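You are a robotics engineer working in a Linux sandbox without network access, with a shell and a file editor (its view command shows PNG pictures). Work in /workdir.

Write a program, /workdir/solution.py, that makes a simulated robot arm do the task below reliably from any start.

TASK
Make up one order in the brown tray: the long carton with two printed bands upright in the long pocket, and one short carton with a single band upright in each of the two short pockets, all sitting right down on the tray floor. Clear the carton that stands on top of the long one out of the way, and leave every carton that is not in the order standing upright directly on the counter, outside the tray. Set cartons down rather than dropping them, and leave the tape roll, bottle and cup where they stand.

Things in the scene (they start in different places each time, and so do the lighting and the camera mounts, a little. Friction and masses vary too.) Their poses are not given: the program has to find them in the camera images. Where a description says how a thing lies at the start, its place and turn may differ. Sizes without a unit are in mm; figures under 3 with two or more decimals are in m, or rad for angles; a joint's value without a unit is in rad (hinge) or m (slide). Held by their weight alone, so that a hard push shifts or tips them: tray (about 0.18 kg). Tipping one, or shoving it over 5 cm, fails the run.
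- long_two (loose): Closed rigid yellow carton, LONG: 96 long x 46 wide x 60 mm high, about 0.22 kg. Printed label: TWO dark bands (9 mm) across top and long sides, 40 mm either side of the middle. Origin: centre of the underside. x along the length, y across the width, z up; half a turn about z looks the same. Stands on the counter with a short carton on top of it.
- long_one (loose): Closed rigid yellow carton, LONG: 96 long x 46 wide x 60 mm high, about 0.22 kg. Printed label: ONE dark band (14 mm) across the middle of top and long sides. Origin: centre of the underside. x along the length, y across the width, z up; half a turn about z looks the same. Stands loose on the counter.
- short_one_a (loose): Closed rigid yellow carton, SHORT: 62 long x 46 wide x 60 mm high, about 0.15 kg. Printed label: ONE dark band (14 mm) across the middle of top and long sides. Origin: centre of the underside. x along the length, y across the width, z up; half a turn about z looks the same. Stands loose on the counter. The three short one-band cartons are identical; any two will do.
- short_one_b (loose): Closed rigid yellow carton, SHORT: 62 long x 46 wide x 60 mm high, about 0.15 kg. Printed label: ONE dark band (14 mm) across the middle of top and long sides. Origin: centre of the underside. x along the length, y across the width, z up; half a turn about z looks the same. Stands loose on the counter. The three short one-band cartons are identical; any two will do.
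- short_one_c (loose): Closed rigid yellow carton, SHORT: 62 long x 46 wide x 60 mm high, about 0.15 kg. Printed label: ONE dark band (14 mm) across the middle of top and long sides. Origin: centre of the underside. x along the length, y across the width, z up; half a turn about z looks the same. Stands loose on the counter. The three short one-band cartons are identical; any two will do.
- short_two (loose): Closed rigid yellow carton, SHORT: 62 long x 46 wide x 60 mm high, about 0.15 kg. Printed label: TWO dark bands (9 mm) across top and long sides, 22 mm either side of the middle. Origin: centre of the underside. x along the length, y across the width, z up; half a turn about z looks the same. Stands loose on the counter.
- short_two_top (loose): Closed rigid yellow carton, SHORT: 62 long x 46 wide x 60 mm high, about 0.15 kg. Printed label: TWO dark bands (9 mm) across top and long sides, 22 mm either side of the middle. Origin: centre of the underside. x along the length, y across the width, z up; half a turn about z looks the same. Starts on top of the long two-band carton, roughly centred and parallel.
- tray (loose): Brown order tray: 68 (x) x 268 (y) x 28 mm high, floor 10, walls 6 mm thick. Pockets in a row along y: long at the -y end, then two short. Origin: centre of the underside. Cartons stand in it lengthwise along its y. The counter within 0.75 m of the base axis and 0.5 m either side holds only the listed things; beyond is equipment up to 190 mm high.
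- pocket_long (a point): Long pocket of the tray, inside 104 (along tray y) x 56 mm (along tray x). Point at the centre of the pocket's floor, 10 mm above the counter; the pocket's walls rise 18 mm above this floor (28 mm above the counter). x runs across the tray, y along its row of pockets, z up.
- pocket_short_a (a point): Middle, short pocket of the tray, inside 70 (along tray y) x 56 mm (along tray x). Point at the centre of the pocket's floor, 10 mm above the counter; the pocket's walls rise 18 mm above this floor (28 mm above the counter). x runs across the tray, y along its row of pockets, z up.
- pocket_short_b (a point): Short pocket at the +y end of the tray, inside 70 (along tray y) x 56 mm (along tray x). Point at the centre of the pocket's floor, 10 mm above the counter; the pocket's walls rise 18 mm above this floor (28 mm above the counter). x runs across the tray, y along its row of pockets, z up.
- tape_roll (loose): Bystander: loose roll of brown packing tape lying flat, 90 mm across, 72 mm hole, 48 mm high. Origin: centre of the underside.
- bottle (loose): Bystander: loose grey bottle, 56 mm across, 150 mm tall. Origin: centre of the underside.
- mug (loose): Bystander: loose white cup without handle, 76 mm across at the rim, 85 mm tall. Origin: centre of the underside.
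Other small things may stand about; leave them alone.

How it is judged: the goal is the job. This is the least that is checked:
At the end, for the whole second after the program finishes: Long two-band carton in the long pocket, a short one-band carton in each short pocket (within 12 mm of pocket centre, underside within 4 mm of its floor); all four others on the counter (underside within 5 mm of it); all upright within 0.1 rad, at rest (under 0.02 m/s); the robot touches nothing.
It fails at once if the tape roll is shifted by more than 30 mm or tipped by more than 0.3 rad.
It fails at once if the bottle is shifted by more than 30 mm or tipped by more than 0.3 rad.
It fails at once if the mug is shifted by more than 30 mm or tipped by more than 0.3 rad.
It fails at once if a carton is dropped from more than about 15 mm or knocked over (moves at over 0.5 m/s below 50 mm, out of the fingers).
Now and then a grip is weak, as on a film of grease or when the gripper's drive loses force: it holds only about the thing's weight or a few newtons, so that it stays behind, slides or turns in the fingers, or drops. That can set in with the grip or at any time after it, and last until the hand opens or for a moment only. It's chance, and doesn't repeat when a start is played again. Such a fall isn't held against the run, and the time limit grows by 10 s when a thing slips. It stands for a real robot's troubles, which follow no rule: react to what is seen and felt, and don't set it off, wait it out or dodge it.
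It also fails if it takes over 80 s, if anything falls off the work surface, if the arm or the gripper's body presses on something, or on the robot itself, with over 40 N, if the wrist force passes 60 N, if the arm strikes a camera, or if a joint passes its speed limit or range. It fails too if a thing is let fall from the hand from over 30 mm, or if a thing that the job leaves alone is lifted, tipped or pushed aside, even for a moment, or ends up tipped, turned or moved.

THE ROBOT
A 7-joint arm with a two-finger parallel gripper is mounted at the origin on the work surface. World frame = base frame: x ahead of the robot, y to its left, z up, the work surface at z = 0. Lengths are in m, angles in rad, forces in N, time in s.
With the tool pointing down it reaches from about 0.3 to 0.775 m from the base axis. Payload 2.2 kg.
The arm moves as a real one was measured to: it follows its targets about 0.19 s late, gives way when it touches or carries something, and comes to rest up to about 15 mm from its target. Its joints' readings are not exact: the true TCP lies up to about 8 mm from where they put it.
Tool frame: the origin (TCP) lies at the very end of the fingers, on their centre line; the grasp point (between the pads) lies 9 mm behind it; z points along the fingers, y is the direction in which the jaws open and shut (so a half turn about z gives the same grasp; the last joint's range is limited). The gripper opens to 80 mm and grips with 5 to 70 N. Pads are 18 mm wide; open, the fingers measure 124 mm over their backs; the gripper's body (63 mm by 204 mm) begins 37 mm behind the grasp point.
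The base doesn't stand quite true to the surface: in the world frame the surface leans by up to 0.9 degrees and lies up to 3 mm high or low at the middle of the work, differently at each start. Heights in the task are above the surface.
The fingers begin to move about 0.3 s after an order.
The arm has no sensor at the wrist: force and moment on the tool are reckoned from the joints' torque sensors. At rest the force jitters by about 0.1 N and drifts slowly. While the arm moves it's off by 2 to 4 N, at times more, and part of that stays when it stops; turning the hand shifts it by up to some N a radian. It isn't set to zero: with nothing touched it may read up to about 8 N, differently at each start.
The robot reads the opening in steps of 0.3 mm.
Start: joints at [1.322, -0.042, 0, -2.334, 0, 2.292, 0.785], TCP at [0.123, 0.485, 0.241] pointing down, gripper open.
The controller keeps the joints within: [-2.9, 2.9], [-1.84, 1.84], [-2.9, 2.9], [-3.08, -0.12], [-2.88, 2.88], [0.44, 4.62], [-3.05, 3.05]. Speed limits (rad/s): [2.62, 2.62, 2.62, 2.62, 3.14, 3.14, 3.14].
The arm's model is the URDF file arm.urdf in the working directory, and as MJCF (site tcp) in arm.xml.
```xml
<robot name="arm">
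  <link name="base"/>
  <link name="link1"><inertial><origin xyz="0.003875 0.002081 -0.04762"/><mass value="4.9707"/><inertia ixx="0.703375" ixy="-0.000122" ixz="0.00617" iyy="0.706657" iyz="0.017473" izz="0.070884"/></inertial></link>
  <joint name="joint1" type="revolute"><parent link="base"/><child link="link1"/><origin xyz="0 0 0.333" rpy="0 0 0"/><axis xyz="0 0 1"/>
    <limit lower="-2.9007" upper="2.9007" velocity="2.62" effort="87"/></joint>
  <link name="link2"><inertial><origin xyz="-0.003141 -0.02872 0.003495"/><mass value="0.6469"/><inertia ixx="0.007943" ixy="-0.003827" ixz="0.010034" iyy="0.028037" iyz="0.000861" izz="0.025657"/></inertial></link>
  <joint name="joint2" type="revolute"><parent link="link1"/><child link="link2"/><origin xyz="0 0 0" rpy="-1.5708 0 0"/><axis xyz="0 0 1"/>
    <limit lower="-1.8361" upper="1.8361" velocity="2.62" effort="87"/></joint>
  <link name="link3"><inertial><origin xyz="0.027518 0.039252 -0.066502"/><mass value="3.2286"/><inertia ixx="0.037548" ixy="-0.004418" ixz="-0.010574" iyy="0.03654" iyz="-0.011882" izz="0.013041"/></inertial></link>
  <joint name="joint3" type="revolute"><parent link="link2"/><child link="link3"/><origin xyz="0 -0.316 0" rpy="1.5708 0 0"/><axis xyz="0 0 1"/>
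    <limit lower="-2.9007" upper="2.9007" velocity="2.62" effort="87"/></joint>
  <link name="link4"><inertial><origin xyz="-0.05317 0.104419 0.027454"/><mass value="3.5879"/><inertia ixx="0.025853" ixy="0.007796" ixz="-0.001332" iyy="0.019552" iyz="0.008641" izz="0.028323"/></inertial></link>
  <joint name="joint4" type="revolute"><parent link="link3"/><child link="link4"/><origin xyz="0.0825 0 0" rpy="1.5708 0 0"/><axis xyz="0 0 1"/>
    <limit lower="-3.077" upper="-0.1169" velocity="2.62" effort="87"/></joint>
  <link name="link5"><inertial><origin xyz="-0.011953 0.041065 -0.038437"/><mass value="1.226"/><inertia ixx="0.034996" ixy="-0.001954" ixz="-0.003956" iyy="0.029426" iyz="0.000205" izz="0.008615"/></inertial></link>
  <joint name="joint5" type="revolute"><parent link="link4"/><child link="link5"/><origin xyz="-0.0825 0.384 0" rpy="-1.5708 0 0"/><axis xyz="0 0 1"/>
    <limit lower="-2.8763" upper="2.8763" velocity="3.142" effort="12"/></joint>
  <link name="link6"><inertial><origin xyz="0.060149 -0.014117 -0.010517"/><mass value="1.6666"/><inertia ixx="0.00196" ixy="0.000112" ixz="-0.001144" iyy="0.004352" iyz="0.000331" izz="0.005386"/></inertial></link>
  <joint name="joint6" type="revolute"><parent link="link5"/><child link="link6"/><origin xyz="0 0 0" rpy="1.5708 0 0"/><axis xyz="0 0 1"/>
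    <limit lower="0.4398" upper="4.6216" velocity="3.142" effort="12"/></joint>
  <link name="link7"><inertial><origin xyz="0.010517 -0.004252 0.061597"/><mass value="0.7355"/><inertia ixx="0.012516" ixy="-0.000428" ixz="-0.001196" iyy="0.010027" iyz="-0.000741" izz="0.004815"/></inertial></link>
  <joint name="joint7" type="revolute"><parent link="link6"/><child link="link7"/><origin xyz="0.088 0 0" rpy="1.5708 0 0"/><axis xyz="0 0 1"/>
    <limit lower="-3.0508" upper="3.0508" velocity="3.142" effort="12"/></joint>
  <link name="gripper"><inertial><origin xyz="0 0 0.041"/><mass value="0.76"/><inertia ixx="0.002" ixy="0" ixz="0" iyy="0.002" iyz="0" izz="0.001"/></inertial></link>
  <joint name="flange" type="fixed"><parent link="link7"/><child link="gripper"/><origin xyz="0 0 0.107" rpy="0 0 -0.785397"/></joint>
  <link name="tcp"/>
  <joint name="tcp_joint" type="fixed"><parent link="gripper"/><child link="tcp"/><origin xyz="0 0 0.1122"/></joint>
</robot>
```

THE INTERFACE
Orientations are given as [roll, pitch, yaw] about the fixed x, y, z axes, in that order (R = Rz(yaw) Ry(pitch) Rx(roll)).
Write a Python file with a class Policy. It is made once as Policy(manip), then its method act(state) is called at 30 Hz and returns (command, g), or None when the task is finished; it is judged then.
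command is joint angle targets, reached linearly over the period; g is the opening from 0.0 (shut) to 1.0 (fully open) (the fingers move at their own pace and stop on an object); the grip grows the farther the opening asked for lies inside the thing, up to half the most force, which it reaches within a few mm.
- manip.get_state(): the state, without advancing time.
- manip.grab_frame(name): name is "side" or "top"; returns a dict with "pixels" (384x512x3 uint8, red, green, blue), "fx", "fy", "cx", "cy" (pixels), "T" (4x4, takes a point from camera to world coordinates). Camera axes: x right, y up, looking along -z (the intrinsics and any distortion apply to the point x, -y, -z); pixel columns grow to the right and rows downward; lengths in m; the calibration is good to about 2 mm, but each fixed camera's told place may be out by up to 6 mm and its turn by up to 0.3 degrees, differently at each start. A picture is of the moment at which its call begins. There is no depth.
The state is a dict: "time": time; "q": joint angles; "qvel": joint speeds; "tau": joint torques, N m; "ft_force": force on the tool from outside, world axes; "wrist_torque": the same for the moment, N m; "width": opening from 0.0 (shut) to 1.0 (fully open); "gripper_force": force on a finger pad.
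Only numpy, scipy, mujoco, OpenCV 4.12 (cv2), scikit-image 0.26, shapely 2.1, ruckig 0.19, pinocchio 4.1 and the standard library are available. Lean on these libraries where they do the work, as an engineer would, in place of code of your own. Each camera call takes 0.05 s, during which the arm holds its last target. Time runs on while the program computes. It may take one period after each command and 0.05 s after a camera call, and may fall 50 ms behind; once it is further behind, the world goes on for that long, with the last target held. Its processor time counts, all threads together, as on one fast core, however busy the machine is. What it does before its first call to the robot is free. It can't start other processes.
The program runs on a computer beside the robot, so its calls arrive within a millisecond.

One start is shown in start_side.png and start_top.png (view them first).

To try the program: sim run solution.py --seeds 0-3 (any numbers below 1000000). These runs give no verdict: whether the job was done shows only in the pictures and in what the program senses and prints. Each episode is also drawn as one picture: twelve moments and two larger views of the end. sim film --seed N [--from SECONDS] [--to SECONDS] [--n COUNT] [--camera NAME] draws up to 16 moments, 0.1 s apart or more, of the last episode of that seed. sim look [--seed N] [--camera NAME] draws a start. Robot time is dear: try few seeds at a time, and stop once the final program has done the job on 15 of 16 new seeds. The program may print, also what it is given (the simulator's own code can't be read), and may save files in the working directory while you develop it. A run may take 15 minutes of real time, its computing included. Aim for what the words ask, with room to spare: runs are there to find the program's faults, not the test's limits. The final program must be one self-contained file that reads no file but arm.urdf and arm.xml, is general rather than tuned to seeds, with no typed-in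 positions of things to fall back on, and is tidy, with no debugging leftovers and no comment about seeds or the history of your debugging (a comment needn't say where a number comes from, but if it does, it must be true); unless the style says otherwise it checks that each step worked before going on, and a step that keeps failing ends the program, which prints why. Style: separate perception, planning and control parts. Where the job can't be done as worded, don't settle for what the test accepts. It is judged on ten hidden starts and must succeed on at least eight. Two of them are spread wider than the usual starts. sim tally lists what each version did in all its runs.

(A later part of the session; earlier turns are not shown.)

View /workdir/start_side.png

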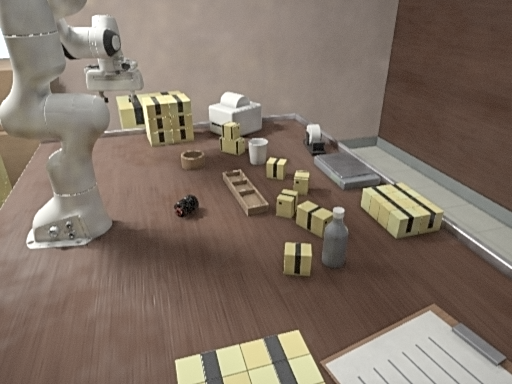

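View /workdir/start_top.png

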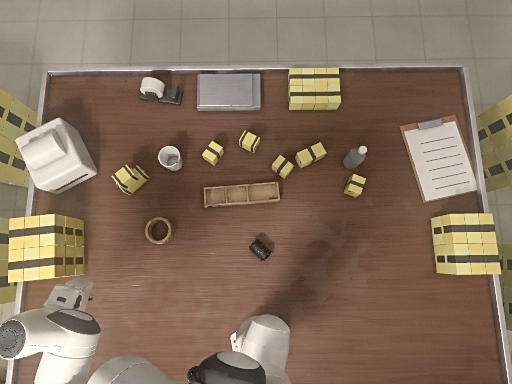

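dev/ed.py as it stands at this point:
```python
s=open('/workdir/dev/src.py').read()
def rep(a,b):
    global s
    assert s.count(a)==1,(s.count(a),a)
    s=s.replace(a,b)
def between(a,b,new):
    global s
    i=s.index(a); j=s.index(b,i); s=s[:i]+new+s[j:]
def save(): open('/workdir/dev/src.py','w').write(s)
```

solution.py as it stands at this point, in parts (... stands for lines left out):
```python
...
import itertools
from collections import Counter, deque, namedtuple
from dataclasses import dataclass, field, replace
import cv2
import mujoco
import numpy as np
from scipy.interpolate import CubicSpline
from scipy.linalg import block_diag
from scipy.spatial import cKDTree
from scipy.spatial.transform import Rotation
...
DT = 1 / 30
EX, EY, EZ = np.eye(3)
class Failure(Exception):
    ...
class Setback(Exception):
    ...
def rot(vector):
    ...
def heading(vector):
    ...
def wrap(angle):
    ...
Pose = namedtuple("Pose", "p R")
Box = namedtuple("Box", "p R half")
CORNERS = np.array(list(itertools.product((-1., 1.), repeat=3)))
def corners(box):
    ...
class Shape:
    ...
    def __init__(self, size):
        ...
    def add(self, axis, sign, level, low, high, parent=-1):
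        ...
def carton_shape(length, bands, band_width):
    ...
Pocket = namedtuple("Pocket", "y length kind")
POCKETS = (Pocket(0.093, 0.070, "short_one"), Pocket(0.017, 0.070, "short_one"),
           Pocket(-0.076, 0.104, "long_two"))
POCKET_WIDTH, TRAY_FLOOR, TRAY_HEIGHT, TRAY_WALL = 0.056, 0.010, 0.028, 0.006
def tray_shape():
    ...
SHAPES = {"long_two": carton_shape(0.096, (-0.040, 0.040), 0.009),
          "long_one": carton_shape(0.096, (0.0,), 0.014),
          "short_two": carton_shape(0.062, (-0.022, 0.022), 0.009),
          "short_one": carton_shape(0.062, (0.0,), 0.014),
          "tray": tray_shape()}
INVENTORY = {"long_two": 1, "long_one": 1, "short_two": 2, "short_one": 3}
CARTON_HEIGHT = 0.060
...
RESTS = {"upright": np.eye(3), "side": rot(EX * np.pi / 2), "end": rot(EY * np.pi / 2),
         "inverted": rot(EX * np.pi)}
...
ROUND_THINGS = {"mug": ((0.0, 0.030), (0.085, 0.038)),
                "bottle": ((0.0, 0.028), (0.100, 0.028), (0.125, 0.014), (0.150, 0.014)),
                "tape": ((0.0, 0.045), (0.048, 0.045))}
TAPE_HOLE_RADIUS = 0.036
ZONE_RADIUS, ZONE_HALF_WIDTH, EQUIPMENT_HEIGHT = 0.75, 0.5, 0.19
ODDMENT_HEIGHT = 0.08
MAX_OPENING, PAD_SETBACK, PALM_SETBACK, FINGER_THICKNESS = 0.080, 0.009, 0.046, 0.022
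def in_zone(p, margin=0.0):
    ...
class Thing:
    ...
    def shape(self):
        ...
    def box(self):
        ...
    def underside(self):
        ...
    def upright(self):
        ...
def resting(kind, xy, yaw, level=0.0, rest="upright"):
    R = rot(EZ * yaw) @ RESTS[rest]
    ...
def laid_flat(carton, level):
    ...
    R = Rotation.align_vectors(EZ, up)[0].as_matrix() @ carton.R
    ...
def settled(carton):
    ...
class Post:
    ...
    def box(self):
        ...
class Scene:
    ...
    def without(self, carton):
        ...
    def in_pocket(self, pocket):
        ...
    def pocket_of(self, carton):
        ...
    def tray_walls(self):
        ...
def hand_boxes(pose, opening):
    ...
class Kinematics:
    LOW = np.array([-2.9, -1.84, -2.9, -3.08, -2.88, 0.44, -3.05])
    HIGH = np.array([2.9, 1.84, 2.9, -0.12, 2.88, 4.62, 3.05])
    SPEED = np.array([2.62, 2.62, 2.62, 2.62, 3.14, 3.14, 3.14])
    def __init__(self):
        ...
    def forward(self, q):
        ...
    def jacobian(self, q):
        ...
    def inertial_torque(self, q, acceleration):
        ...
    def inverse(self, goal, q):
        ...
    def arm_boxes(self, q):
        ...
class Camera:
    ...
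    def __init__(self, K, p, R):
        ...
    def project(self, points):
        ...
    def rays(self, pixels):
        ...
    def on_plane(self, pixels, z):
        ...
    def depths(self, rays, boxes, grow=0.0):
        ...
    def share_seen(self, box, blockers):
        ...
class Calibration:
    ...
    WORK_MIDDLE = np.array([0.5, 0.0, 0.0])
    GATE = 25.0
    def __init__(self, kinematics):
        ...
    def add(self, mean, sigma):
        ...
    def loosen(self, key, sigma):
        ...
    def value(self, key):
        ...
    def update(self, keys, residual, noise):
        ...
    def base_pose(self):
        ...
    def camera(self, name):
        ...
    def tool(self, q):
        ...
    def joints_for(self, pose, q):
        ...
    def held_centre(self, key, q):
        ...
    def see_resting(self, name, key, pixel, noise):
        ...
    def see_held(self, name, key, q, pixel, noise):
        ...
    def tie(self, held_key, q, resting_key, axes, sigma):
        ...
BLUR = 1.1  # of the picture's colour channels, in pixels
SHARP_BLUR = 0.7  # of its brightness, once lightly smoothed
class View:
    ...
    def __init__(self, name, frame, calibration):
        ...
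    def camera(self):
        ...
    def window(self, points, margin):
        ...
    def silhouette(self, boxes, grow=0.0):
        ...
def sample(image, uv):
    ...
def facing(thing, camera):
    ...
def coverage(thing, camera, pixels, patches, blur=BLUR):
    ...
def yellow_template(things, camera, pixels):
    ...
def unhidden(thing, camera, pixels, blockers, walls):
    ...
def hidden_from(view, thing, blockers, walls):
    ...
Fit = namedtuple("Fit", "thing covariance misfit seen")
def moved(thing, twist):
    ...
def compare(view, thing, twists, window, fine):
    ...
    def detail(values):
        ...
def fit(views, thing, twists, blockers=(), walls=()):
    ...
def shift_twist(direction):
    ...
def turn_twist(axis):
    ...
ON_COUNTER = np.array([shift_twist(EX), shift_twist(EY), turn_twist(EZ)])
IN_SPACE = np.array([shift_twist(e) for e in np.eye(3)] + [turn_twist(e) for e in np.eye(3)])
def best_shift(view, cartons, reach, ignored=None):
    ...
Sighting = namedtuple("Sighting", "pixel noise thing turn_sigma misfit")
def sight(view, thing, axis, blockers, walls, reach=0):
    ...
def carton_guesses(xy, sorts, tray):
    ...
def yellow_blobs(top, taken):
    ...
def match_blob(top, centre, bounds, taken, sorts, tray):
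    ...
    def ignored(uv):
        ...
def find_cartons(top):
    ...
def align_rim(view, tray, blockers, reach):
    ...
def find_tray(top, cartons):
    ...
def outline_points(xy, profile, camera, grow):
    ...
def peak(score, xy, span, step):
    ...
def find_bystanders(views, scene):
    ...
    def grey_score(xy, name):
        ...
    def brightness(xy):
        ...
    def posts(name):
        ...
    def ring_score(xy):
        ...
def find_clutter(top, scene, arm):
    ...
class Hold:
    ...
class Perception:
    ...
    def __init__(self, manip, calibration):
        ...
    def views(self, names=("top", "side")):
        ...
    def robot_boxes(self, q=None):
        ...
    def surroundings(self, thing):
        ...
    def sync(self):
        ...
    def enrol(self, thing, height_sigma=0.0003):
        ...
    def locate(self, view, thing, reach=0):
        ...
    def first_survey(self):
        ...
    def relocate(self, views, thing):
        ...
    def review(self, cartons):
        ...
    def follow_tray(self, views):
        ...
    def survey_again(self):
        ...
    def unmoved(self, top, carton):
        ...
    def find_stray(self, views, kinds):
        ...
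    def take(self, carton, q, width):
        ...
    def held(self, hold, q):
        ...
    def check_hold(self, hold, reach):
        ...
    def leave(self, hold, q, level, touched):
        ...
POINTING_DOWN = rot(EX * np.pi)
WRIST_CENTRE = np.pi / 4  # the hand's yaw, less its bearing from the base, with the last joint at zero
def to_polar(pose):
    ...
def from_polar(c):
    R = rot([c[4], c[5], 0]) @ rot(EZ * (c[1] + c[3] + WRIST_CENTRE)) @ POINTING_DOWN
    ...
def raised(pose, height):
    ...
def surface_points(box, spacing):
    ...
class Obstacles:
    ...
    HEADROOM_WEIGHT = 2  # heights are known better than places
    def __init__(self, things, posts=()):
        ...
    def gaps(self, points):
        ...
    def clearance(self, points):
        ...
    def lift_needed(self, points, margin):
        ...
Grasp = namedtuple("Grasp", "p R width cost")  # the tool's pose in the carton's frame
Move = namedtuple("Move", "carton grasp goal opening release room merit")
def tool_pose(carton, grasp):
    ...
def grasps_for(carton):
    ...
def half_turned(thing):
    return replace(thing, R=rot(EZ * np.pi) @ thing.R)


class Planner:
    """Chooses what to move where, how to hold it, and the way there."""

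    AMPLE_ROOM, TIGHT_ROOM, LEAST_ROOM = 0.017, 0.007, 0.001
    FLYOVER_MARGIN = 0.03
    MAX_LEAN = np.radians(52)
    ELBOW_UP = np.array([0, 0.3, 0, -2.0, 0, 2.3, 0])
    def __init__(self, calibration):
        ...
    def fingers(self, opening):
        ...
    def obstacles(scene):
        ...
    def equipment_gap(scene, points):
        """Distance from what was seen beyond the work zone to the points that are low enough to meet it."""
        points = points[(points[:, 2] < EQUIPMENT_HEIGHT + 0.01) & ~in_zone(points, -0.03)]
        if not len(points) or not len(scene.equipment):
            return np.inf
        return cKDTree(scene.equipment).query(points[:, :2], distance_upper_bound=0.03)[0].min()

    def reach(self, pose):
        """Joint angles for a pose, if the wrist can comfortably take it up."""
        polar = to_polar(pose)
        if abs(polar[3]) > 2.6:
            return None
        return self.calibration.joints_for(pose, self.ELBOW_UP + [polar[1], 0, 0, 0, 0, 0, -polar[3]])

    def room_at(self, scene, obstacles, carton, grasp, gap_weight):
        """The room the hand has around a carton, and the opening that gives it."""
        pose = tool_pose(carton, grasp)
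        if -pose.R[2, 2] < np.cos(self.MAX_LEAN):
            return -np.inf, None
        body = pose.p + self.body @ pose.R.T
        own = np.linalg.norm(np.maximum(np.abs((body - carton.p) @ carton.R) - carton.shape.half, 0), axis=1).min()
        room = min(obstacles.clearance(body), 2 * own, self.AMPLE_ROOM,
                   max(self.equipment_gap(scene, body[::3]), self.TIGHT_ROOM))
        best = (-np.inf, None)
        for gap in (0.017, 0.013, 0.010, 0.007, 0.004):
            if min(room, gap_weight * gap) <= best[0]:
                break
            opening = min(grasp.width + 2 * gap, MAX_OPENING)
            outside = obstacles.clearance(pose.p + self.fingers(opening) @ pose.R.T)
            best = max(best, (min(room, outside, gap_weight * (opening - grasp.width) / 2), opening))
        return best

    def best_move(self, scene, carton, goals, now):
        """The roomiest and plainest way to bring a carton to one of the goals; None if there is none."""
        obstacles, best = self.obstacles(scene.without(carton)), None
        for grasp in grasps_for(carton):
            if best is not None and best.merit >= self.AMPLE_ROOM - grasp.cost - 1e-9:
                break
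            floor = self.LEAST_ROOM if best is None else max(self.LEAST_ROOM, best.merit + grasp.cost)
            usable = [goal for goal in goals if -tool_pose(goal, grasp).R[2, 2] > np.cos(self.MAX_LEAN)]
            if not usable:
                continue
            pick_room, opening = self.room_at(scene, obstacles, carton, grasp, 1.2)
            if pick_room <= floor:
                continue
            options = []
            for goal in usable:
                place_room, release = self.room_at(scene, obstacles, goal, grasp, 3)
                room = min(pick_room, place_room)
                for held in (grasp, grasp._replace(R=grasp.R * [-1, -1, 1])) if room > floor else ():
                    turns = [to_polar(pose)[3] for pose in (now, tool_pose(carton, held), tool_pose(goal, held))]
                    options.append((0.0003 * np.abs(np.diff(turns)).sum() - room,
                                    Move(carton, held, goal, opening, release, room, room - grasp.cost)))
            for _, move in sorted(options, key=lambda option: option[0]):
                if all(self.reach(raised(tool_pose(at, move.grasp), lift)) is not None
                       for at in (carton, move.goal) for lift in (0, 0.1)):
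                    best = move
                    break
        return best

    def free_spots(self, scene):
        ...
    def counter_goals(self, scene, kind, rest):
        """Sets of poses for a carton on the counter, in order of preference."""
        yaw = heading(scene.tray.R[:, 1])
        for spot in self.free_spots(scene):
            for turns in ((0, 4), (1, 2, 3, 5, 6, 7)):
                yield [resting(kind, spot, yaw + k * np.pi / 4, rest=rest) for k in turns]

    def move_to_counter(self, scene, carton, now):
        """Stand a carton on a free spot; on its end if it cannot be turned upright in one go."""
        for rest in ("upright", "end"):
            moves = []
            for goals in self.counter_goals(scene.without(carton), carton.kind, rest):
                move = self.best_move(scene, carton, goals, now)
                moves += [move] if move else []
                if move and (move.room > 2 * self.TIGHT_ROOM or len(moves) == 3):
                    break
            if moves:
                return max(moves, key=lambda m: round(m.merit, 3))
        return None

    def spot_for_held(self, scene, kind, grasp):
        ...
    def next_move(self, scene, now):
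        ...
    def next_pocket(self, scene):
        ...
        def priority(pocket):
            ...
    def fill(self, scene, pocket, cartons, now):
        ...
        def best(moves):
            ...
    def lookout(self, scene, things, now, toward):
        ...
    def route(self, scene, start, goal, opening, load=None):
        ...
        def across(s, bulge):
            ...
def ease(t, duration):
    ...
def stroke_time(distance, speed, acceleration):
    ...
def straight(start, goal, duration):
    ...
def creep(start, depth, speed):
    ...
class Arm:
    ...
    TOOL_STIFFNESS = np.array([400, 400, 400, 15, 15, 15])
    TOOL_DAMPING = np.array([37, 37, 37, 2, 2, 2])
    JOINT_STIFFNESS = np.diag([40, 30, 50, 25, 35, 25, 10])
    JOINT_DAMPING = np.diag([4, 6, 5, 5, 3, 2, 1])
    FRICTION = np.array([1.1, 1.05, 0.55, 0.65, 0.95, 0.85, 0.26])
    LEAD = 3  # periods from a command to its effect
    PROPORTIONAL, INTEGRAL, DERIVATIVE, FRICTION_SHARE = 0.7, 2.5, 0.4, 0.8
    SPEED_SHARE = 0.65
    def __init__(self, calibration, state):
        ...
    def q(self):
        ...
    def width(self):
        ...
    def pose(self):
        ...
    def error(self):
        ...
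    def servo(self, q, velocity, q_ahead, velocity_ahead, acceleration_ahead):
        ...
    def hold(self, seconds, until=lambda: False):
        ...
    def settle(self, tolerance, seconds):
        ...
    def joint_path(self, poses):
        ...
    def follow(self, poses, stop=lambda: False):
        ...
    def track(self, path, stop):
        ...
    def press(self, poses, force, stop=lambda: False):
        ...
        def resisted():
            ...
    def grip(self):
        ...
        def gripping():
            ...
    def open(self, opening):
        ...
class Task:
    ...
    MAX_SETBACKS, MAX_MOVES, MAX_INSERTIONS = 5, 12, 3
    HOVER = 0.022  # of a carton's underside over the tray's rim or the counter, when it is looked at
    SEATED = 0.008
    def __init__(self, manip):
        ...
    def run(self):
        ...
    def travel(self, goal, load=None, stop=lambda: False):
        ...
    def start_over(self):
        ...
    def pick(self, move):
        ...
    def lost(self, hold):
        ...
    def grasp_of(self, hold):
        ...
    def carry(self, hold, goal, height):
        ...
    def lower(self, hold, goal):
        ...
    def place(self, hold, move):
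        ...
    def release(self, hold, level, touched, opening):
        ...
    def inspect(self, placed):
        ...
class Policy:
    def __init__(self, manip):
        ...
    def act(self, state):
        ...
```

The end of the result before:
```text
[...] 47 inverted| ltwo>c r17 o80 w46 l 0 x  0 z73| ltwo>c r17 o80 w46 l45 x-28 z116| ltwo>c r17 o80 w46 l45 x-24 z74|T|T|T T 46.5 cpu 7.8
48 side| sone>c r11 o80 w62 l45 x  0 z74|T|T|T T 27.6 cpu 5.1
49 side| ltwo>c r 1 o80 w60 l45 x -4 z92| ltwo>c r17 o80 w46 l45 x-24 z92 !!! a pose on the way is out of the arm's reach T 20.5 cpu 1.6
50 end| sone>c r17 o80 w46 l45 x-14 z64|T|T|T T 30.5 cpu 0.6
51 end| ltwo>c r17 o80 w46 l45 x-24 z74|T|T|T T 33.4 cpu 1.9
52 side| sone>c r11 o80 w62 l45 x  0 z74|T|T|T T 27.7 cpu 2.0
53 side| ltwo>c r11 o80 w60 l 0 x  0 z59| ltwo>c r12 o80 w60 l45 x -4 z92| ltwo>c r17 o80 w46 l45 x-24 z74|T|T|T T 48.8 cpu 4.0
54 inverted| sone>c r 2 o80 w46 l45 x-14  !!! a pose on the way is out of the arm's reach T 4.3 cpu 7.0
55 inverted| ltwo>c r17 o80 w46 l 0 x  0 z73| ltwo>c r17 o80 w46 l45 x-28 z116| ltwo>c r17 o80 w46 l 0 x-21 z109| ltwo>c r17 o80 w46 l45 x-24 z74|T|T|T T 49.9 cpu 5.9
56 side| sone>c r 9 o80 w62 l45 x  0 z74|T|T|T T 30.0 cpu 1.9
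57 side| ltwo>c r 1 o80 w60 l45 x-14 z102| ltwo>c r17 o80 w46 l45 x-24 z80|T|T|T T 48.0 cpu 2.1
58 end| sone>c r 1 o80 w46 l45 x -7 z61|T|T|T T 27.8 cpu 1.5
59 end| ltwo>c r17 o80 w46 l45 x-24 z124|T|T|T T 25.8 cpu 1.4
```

```bash
cd /workdir; python - <<'E'
import sys; sys.path.insert(0,'dev')
from ed import *
rep('''                if q is None or np.any((q < kinematics.LOW + 0.15) | (q > kinematics.HIGH - 0.15)) or abs(q[2]) > 1.3:
''','''                if (q is None or np.any((q < kinematics.LOW + 0.15) | (q > kinematics.HIGH - 0.15))
                        or np.abs(q[[2, 4]]).max() > self.MAX_TWIST):
''')
rep("    MAX_LEAN = np.radians(52)\n","    MAX_LEAN, MAX_OUTWARD_LEAN, MAX_TWIST = np.radians([52, 20, 95])\n")
rep('''        if -pose.R[2, 2] < np.cos(self.MAX_LEAN):
            return''','''        if not self.lean_allowed(pose):
            return''')
rep("if -tool_pose(goal, grasp).R[2, 2] > np.cos(self.MAX_LEAN)]","if self.lean_allowed(tool_pose(goal, grasp))]")
rep('''    def reach(self''','''    def lean_allowed(self, pose):
        """Fingers that point far out from the base would take the wrist through its straight posture."""
        outward = pose.R[:2, 2] @ pose.p[:2] / np.linalg.norm(pose.p[:2])
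        return -pose.R[2, 2] > np.cos(self.MAX_LEAN) and outward < np.sin(self.MAX_OUTWARD_LEAN)

    def reach(self''')
rep('''        """Sets of poses for a carton on the counter, in order of preference."""
        yaw = heading(scene.tray.R[:, 1])
        for spot in self.free_spots(scene):
            for turns in ((0, 4), (1, 2, 3, 5, 6, 7)):
''','''        """Sets of poses for a carton on the counter, in order of preference.

        An upright carton lies along the tray; any other so that it can be rolled sideways towards upright.
        """
        for spot in self.free_spots(scene):
            if rest == "upright":
                yaw = heading(scene.tray.R[:, 1])
            else:
                yaw = heading(spot) + (0 if rest == "side" and kind.startswith("short") else np.pi / 2)
            for turns in ((0, 4), (1, 2, 3, 5, 6, 7)):
''')
rep("if move and (move.room > 2 * self.TIGHT_ROOM or len(moves) == 3):","if move and (move.room > 1.4 * self.TIGHT_ROOM or len(moves) == 3):")
rep("return max(moves, key=lambda m: round(m.merit, 3))","return max(moves, key=lambda m: min(m.room, 1.4 * self.TIGHT_ROOM))")
save()
E
export OMP_NUM_THREADS=1; python dev/plan.py | grep -E "r [0-9]|!!!|l[1-5]|w62"; python dev/plan.py x | sed 's/| [a-z]*>T r1[0-9] o[0-9]* w46 l 0 x *-*[0-9]* z[0-9]*/|T/g; s/ o80//g; s/ z[0-9]*//g'; python dev/build.py;  sim run dev/dbg.py --seeds 0; grep -v "^0.0" $(ls -t data/run*.txt | head -1)
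```

```text
 2 | stwo>c r16 o80 w46 l30 x -6 z74| sone>T r17 o80 w46 l 0 x  0 z91| sone>T r17 o80 w46 l 0 x  0 z133| ltwo>T r10 o80 w46 l30 x-30 z134 T 29.5 cpu 1.4
 4 | stwo>c r17 o80 w46 l 0 x  0 z73| ltwo>c r17 o80 w46 l 0 x  0 z73| ltwo>T r17 o80 w46 l45 x-28 z170| sone>T r17 o80 w46 l 0 x  0 z91| sone>T r17 o80 w46 l 0 x  0 z133 T 33.5 cpu 2.8
23 | stwo>c r17 o80 w46 l 0 x  0 z73| sone>T r11 o80 w62 l 0 x  0 z91| sone>T r17 o80 w46 l 0 x  0 z133| ltwo>T r17 o80 w46 l 0 x  0 z133 T 24.9 cpu 1.2
32 | stwo>c r17 o80 w46 l 0 x  0 z73| sone>T r11 o80 w62 l 0 x  0 z109| sone>T r17 o80 w46 l 0 x  0 z133| ltwo>T r13 o80 w46 l 0 x 10 z146 T 26.5 cpu 2.1
41 | stwo>c r17 o80 w46 l 0 x  0 z73| ltwo>T r17 o80 w46 l30 x-16 z150| sone>T r17 o80 w46 l 0 x  0 z91| sone>T r16 o80 w46 l15 x -8 z144 T 25.4 cpu 1.5
 0 side| sone>c r 4 w62 l45 x  0|T|T|T T 27.6 cpu 1.1
 1 side| ltwo>c r 3 w60 l45 x -4| ltwo>c r17 w46 l 0 x-21| ltwo>c r10 w46 l45 x-37|T|T|T T 40.1 cpu 2.6
 2 end| sone>c r17 w46 l45 x -7|T|T| ltwo>T r10 w46 l30 x-30 T 28.4 cpu 1.4
 3 end| ltwo>c r17 w46 l 0 x-21| ltwo>c r17 w46 l45 x-24|T|T|T T 34.8 cpu 0.9
 4 side| sone>c r12 w60 l45 x  6| sone>c r17 w46 l 0 x -4| sone>c r16 w46 l45 x-20 !!! the hand has no room to bring a long_two carton to its pocket T 58.7 cpu 1.5
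 5 side| ltwo>c r12 w60 l45 x-14| ltwo>c r14 w46 l45 x-24|T|T|T T 39.9 cpu 1.7
 6 inverted| sone>c r10 w46 l45 x  6| sone>c r17 w46 l 0 x -4| sone>c r11 w46 l45 x-20|T|T|T T 39.9 cpu 1.8
 7 inverted| ltwo>c r16 w46 l45 x-28| ltwo>c r17 w46 l45 x-24|T|T|T T 48.4 cpu 2.0
 8 side| sone>c r12 w60 l 0 x  0| sone>c r 7 w62 l45 x  0|T|T|T T 33.1 cpu 2.7
 9 side| ltwo>c r12 w60 l 0 x  0| ltwo>c r 1 w60 l45 x -4| ltwo>c r17 w46 l45 x-24|T|T|T T 42.6 cpu 2.3
10 end| sone>c r16 w46 l45 x -7|T|T|T T 27.6 cpu 0.9
11 end| ltwo>c r17 w46 l45 x-24|T|T|T T 28.8 cpu 1.4
12 side| sone>c r11 w62 l 0 x  0| sone>c r11 w62 l45 x  0|T|T|T T 32.7 cpu 1.7
13 side| ltwo>c r10 w60 l 0 x  0| ltwo>c r10 w60 l 0 x  0| ltwo>c r10 w60 l 0 x  0| ltwo>c r10 w60 l 0 x  0| ltwo>c r10 w60 l 0 x  0| ltwo>c r10 w60 l 0 x  0| ltwo>c r10 w60 l 0 x  0| ltwo>c r10 w60 l 0 x  0 T 44.5 cpu 5.8
14 inverted| sone>c r12 w46 l45 x  6| sone>c r17 w46 l45 x-20|T|T|T T 48.8 cpu 2.4
15 inverted| ltwo>c r14 w46 l 0 x  0| ltwo>c r17 w46 l45 x-28| ltwo>c r16 w46 l45 x-24|T|T|T T 41.0 cpu 3.7
16 side| sone>c r12 w60 l45 x -4| sone>c r14 w46 l45 x -7|T|T|T T 37.8 cpu 1.4
17 side| ltwo>c r11 w60 l45 x-14| ltwo>c r17 w46 l45 x-24|T|T|T T 39.5 cpu 1.3
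18 end| sone>c r15 w46 l45 x -7|T|T|T T 26.6 cpu 0.8
19 end| ltwo>c r17 w46 l 0 x-21| ltwo>c r17 w46 l 0 x-21| ltwo>c r17 w46 l 0 x-21| ltwo>c r17 w46 l 0 x-21| ltwo>c r17 w46 l 0 x-21| ltwo>c r17 w46 l 0 x-21| ltwo>c r17 w46 l 0 x-21| ltwo>c r17 w46 l 0 x-21 T 33.5 cpu 3.8
20 side| sone>c r10 w60 l 0 x  0| sone>c r12 w60 l 0 x  0| sone>c r12 w60 l 0 x  0| sone>c r12 w60 l 0 x  0| sone>c r12 w60 l 0 x  0| sone>c r12 w60 l 0 x  0| sone>c r12 w60 l 0 x  0| sone>c r12 w60 l 0 x  0 T 42.2 cpu 8.3
21 side| ltwo>c r12 w60 l 0 x  0| ltwo>c r12 w60 l45 x-14| ltwo>c r17 w46 l45 x-24|T|T|T T 45.3 cpu 2.2
22 inverted| sone>c r16 o72 w46 l 0 x 10| sone>c r15 o72 w46 l45 x -4| sone>c r15 o72 w46 l 0 x -4| sone>c r15 o72 w46 l 0 x -4| sone>c r15 o72 w46 l 0 x -4| sone>c r15 o72 w46 l 0 x -4| sone>c r15 o72 w46 l 0 x -4| sone>c r15 o72 w46 l 0 x -4 T 45.7 cpu 4.3
23 inverted| ltwo>c r17 w46 l45 x-14| ltwo>c r17 w46 l45 x-24| sone>T r11 w62 l 0 x  0|T|T T 34.9 cpu 2.9
24 side| sone>c r 5 w62 l45 x  0|T|T|T T 32.4 cpu 1.8
25 side| ltwo>c r10 w60 l 0 x  0| ltwo>c r12 w60 l45 x-14| ltwo>c r17 w46 l45 x-31|T|T|T T 43.3 cpu 2.0
26 end| sone>c r17 w46 l 0 x -4| sone>c r13 w46 l45 x -7|T|T|T T 34.8 cpu 1.8
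27 end| ltwo>c r17 w46 l45 x-24|T|T|T T 28.0 cpu 1.0
28 side| sone>c r11 w62 l45 x  0|T|T|T T 28.9 cpu 1.3
29 side| ltwo>c r12 w60 l45 x -4| ltwo>c r16 w46 l45 x-24|T|T|T T 38.2 cpu 1.5
30 inverted| sone>c r11 w62 l45 x  0| sone>c r11 w62 l45 x  0|T|T|T T 49.3 cpu 2.5
31 inverted| ltwo>c r17 w46 l 0 x  0| ltwo>c r14 w46 l45 x -4| ltwo>c r17 w46 l45 x-31|T|T|T T 43.5 cpu 4.2
32 side| sone>c r 8 w62 l45 x  0| sone>T r11 w62 l 0 x  0|T|T T 27.5 cpu 2.3
33 side| ltwo>c r11 w60 l45 x-14| ltwo>c r17 w46 l45 x-24|T|T|T T 39.1 cpu 1.9
34 end| sone>c r11 w46 l45 x-14|T|T|T T 28.6 cpu 0.9
35 end| ltwo>c r12 w60 l 0 x-21| ltwo>c r17 w46 l45 x-24|T|T|T T 30.8 cpu 5.1
36 side| sone>c r 8 w62 l45 x  0|T|T|T T 28.1 cpu 1.8
37 side| ltwo>c r10 w60 l 0 x  0| ltwo>c r11 w60 l45 x-14| ltwo>c r17 w46 l45 x-24|T|T|T T 43.9 cpu 2.3
38 inverted| sone>c r10 w46 l45 x 16| sone>c r17 w46 l45 x -7|T|T|T T 43.8 cpu 2.1
39 inverted| ltwo>c r17 w46 l 0 x  0| ltwo>c r 1 w46 l45 x -4| ltwo>c r11 w46 l45 x-37|T|T|T T 41.4 cpu 2.8
40 side| sone>c r12 w60 l 0 x  0| sone>c r11 w62 l45 x  0|T|T|T T 33.7 cpu 1.8
41 side| ltwo>c r12 w60 l45 x -4| ltwo>c r17 w46 l 0 x-21| ltwo>c r17 w46 l45 x-24| ltwo>T r17 w46 l30 x-16|T| sone>T r16 w46 l15 x -8 T 41.1 cpu 2.8
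42 end| sone>c r17 w46 l45 x -7|T|T|T T 28.2 cpu 1.0
43 end| ltwo>c r17 w46 l45 x-24|T|T|T T 27.0 cpu 1.3
44 side| sone>c r 7 w62 l45 x  0 !!! the hand has no room to bring a short_one carton to its pocket T 13.1 cpu 3.2
45 side| ltwo>c r12 w60 l45 x -4| ltwo>c r17 w46 l45 x-24|T|T|T T 34.5 cpu 1.3
46 inverted| sone>c r10 w46 l45 x  6| sone>c r17 w46 l 0 x -4| sone>c r17 w46 l 0 x -4| sone>c r17 w46 l 0 x -4| sone>c r17 w46 l 0 x -4| sone>c r17 w46 l 0 x -4| sone>c r17 w46 l 0 x -4| sone>c r17 w46 l 0 x -4 T 46.0 cpu 3.8
47 inverted| ltwo>c r17 w46 l 0 x  0| ltwo>c r16 w46 l45 x-28| ltwo>c r17 w46 l45 x-24|T|T|T T 47.2 cpu 2.9
48 side| sone>c r11 w62 l45 x  0|T|T|T T 27.6 cpu 1.9
49 side| ltwo>c r10 w60 l 0 x  0| ltwo>c r12 w60 l 0 x  0| ltwo>c r12 w60 l 0 x  0| ltwo>c r12 w60 l 0 x  0| ltwo>c r12 w60 l 0 x  0| ltwo>c r12 w60 l 0 x  0| ltwo>c r12 w60 l 0 x  0| ltwo>c r12 w60 l 0 x  0 T 40.6 cpu 5.5
50 end| sone>c r17 w46 l45 x-14|T|T|T T 30.5 cpu 0.6
51 end| ltwo>c r17 w46 l 0 x-21| ltwo>c r17 w46 l45 x-24|T|T|T T 40.7 cpu 1.1
52 side| sone>c r12 w60 l 0 x  0| sone>c r11 w62 l45 x  0|T|T|T T 33.6 cpu 2.3
53 side| ltwo>c r11 w60 l 0 x  0| ltwo>c r12 w60 l45 x -4| ltwo>c r12 w46 l45 x-24|T|T|T T 42.2 cpu 2.2
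54 inverted| sone>c r11 w62 l45 x  0| sone>c r 7 w62 l45 x  0 !!! a pose on the way is out of the arm's reach T 20.2 cpu 1.4
55 inverted| ltwo>c r17 w46 l 0 x  0| ltwo>c r17 w46 l45 x-28| ltwo>c r17 w46 l45 x-24|T|T|T T 45.6 cpu 2.7
56 side| sone>c r 9 w62 l45 x  0|T|T|T T 30.0 cpu 1.8
57 side| ltwo>c r 1 w60 l45 x-14| ltwo>c r17 w46 l45 x-24|T|T|T T 38.2 cpu 1.9
58 end| sone>c r 1 w46 l45 x -7|T|T|T T 29.3 cpu 1.1
59 end| ltwo>c r17 w46 l45 x-24|T|T|T T 25.8 cpu 1.3
seed 0: ran (46.58 s, 0.92 s of it while the program computed)
  peaks (forces smoothed over 0.04 s; joint_speed as a share of its limit): {'wrist_N': 9.27, 'joint_speed': 0.61}
  printed:
    45.1 The order is complete.
    data/run_0.2442
seed 0 drawn, picture: /workdir/pics/film_13_0.png
1 run
5.7    upd [0. 0.] chi 2.272443786260233e-06 sd [0.001 0.001]
7.5   sight side short_two seen 0.48 misfit 0.13
7.5   hold turn -0.038622143852608565
7.5    upd [0.593 0.808] chi 0.8042936043159961 sd [0.261 0.274]
8.7   sight side short_two seen 0.52 misfit 0.15
8.7   hold turn 0.0
8.7    upd [0.001 0.317] chi 0.35644514342740785 sd [0.273 0.273]
8.7   correct [ -0.013  -0.068 -22.61 ]
9.8   leave: underside 0.0008
9.8    upd [0.    0.    0.001] chi 0.33588713364097234 sd [0.001 0.001 0.001]
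12.7   sight top short_two seen 1.00 misfit 0.19
12.7    upd [-0.169  0.456] chi 1.9393383019891042 sd [0.171 0.174]
12.7   sight side short_two seen 0.98 misfit 0.49
12.7    upd [-0.228 -0.209] chi 1.4142825712786395 sd [0.184 0.174]
12.7   sight top long_two seen 0.99 misfit 0.19
12.7    upd [-1.483  0.25 ] chi 0.07100336658944185 sd [0.171 0.171]
12.7   sight side long_two seen 0.99 misfit 0.38
12.7    upd [-0.099  0.231] chi 0.48808685740743835 sd [0.172 0.172]
12.7   sight top tray seen 1.00 misfit 0.52
12.7    upd [ 0.054 -0.053] chi 0.03194653841174874 sd [0.255 0.252]
12.7   sight side tray seen 0.99 misfit 0.44
12.7    upd [-0.064 -0.158] chi 0.28606947002752403 sd [0.252 0.252]
12.7 MOVE short_one [0.56  0.132 0.03 ] -> [0.47 0.04 0.04] room 0.0170 merit 0.0170 0.08 0.08 [0.    0.    0.003]
16.7    upd [0. 0.] chi 4.112613066456821e-06 sd [0.001 0.001]
17.9   sight side short_one seen 0.51 misfit 0.15
17.9   hold turn 0.038408374905995114
17.9    upd [0.298 0.529] chi 1.4491301246614834 sd [0.268 0.276]
18.9   sight side short_one seen 0.56 misfit 0.17
18.9   hold turn 0.0
18.9    upd [-0.075 -0.648] chi 1.6680180002245015 sd [0.264 0.285]
18.9   correct [ -0.271  -0.317 -38.577]
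20.6   leave: underside -0.0037
20.6    upd [ 0.     0.    -0.004] chi 7.775442161304345 sd [0.001 0.001 0.001]
23.2   sight top short_one seen 0.89 misfit 0.28
23.2    upd [0.091 0.447] chi 1.656445263946379 sd [0.174 0.178]
23.2   sight side short_one seen 0.75 misfit 0.51
23.2    upd [-0.202  0.287] chi 2.1353960591263 sd [0.205 0.175]
23.2   sight top tray seen 0.81 misfit 0.55
23.2    upd [-0.09 -0.12] chi 0.12892291511273646 sd [0.259 0.253]
23.2   sight side tray seen 0.85 misfit 0.43
23.2    upd [-0.119 -0.099] chi 0.2204007762984086 sd [0.252 0.253]
23.2 MOVE short_one [ 0.668 -0.005  0.03 ] -> [ 0.451 -0.034  0.04 ] room 0.0170 merit 0.0170 0.08 0.08 [0.    0.    0.003]
27.0    upd [ 0. -0.] chi 1.6120948058255218e-05 sd [0.001 0.001]
28.6   sight side short_one seen 0.40 misfit 0.14
28.6   hold turn -0.03764147985615104
28.6    upd [-0.245  0.515] chi 0.815356318765187 sd [0.276 0.306]
29.9   sight side short_one seen 0.44 misfit 0.18
29.9   hold turn 0.0
29.9    upd [ 0.731 -0.722] chi 6.092206885199674 sd [0.288 0.437]
29.9   correct [  0.343  -0.587 -38.497]
31.5   leave: underside -0.0020
31.5    upd [ 0.     0.    -0.002] chi 2.0031017049644566 sd [0.001 0.001 0.001]
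34.3   sight top short_one seen 0.91 misfit 0.25
34.3    upd [-0.17   0.292] chi 1.1231911445318425 sd [0.173 0.176]
34.3   sight side short_one seen 0.53 misfit 0.47
34.3    upd [-1.075 -0.037] chi 13.449138250311032 sd [0.229 0.177]
34.3   sight top tray seen 0.63 misfit 0.44
34.3    upd [ 0.131 -0.021] chi 0.09902405141979853 sd [0.254 0.252]
34.3   sight side tray seen 0.71 misfit 0.43
34.3    upd [ 0.052 -0.034] chi 0.03512583911962606 sd [0.254 0.252]
34.3 MOVE long_two [ 0.446 -0.364  0.03 ] -> [ 0.429 -0.124  0.04 ] room 0.0170 merit 0.0170 0.08 0.08 [0.    0.    0.003]
37.9    upd [-0.  0.] chi 1.2444378760425301e-05 sd [0.001 0.001]
39.4   sight side long_two seen 0.48 misfit 0.16
39.4   hold turn -0.02019006337304479
39.4    upd [-0.019  0.222] chi 0.11981232466090588 sd [0.263 0.282]
40.7   sight side long_two seen 0.53 misfit 0.24
40.7   hold turn 0.0
40.7    upd [0.788 0.693] chi 5.950613718126751 sd [0.277 0.299]
40.7   correct [  0.55   -1.325 -41.047]
42.4   leave: underside 0.0008
42.4    upd [0.    0.    0.001] chi 0.6069269442869241 sd [0.001 0.001 0.001]
45.1   sight top long_two seen 0.92 misfit 0.27
45.1    upd [-0.497  0.35 ] chi 2.9658302259694738 sd [0.171 0.173]
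45.1   sight side long_two seen 0.62 misfit 0.65
45.1    upd [-1.318  0.048] chi 22.787118955552376 sd [0.198 0.181]
45.1   sight top tray seen 0.35 misfit 0.43
45.1    upd [ 0.173 -0.073] chi 0.20170285750454126 sd [0.256 0.253]
45.1   sight side tray seen 0.44 misfit 0.38
45.1    upd [ 0.046 -0.226] chi 0.6192384094170492 sd [0.254 0.252]
45.1 PRINT The order is complete.
45.1 cal [-8.397  0.824  0.125  1.222 -0.45   1.137 -1.53   0.695 -1.048  0.108 -0.174 -1.343 -1.373 -1.117  1.53   1.271  0.788 -1.965  1.218 -1.045 -0.282 -1.957]
45.1 final short_one [ 2.404 -1.003  0.   ]
45.1 final short_one [ 3.752 -0.954  0.   ]
45.1 final long_two [ 4.762 -1.046  0.   ]
```

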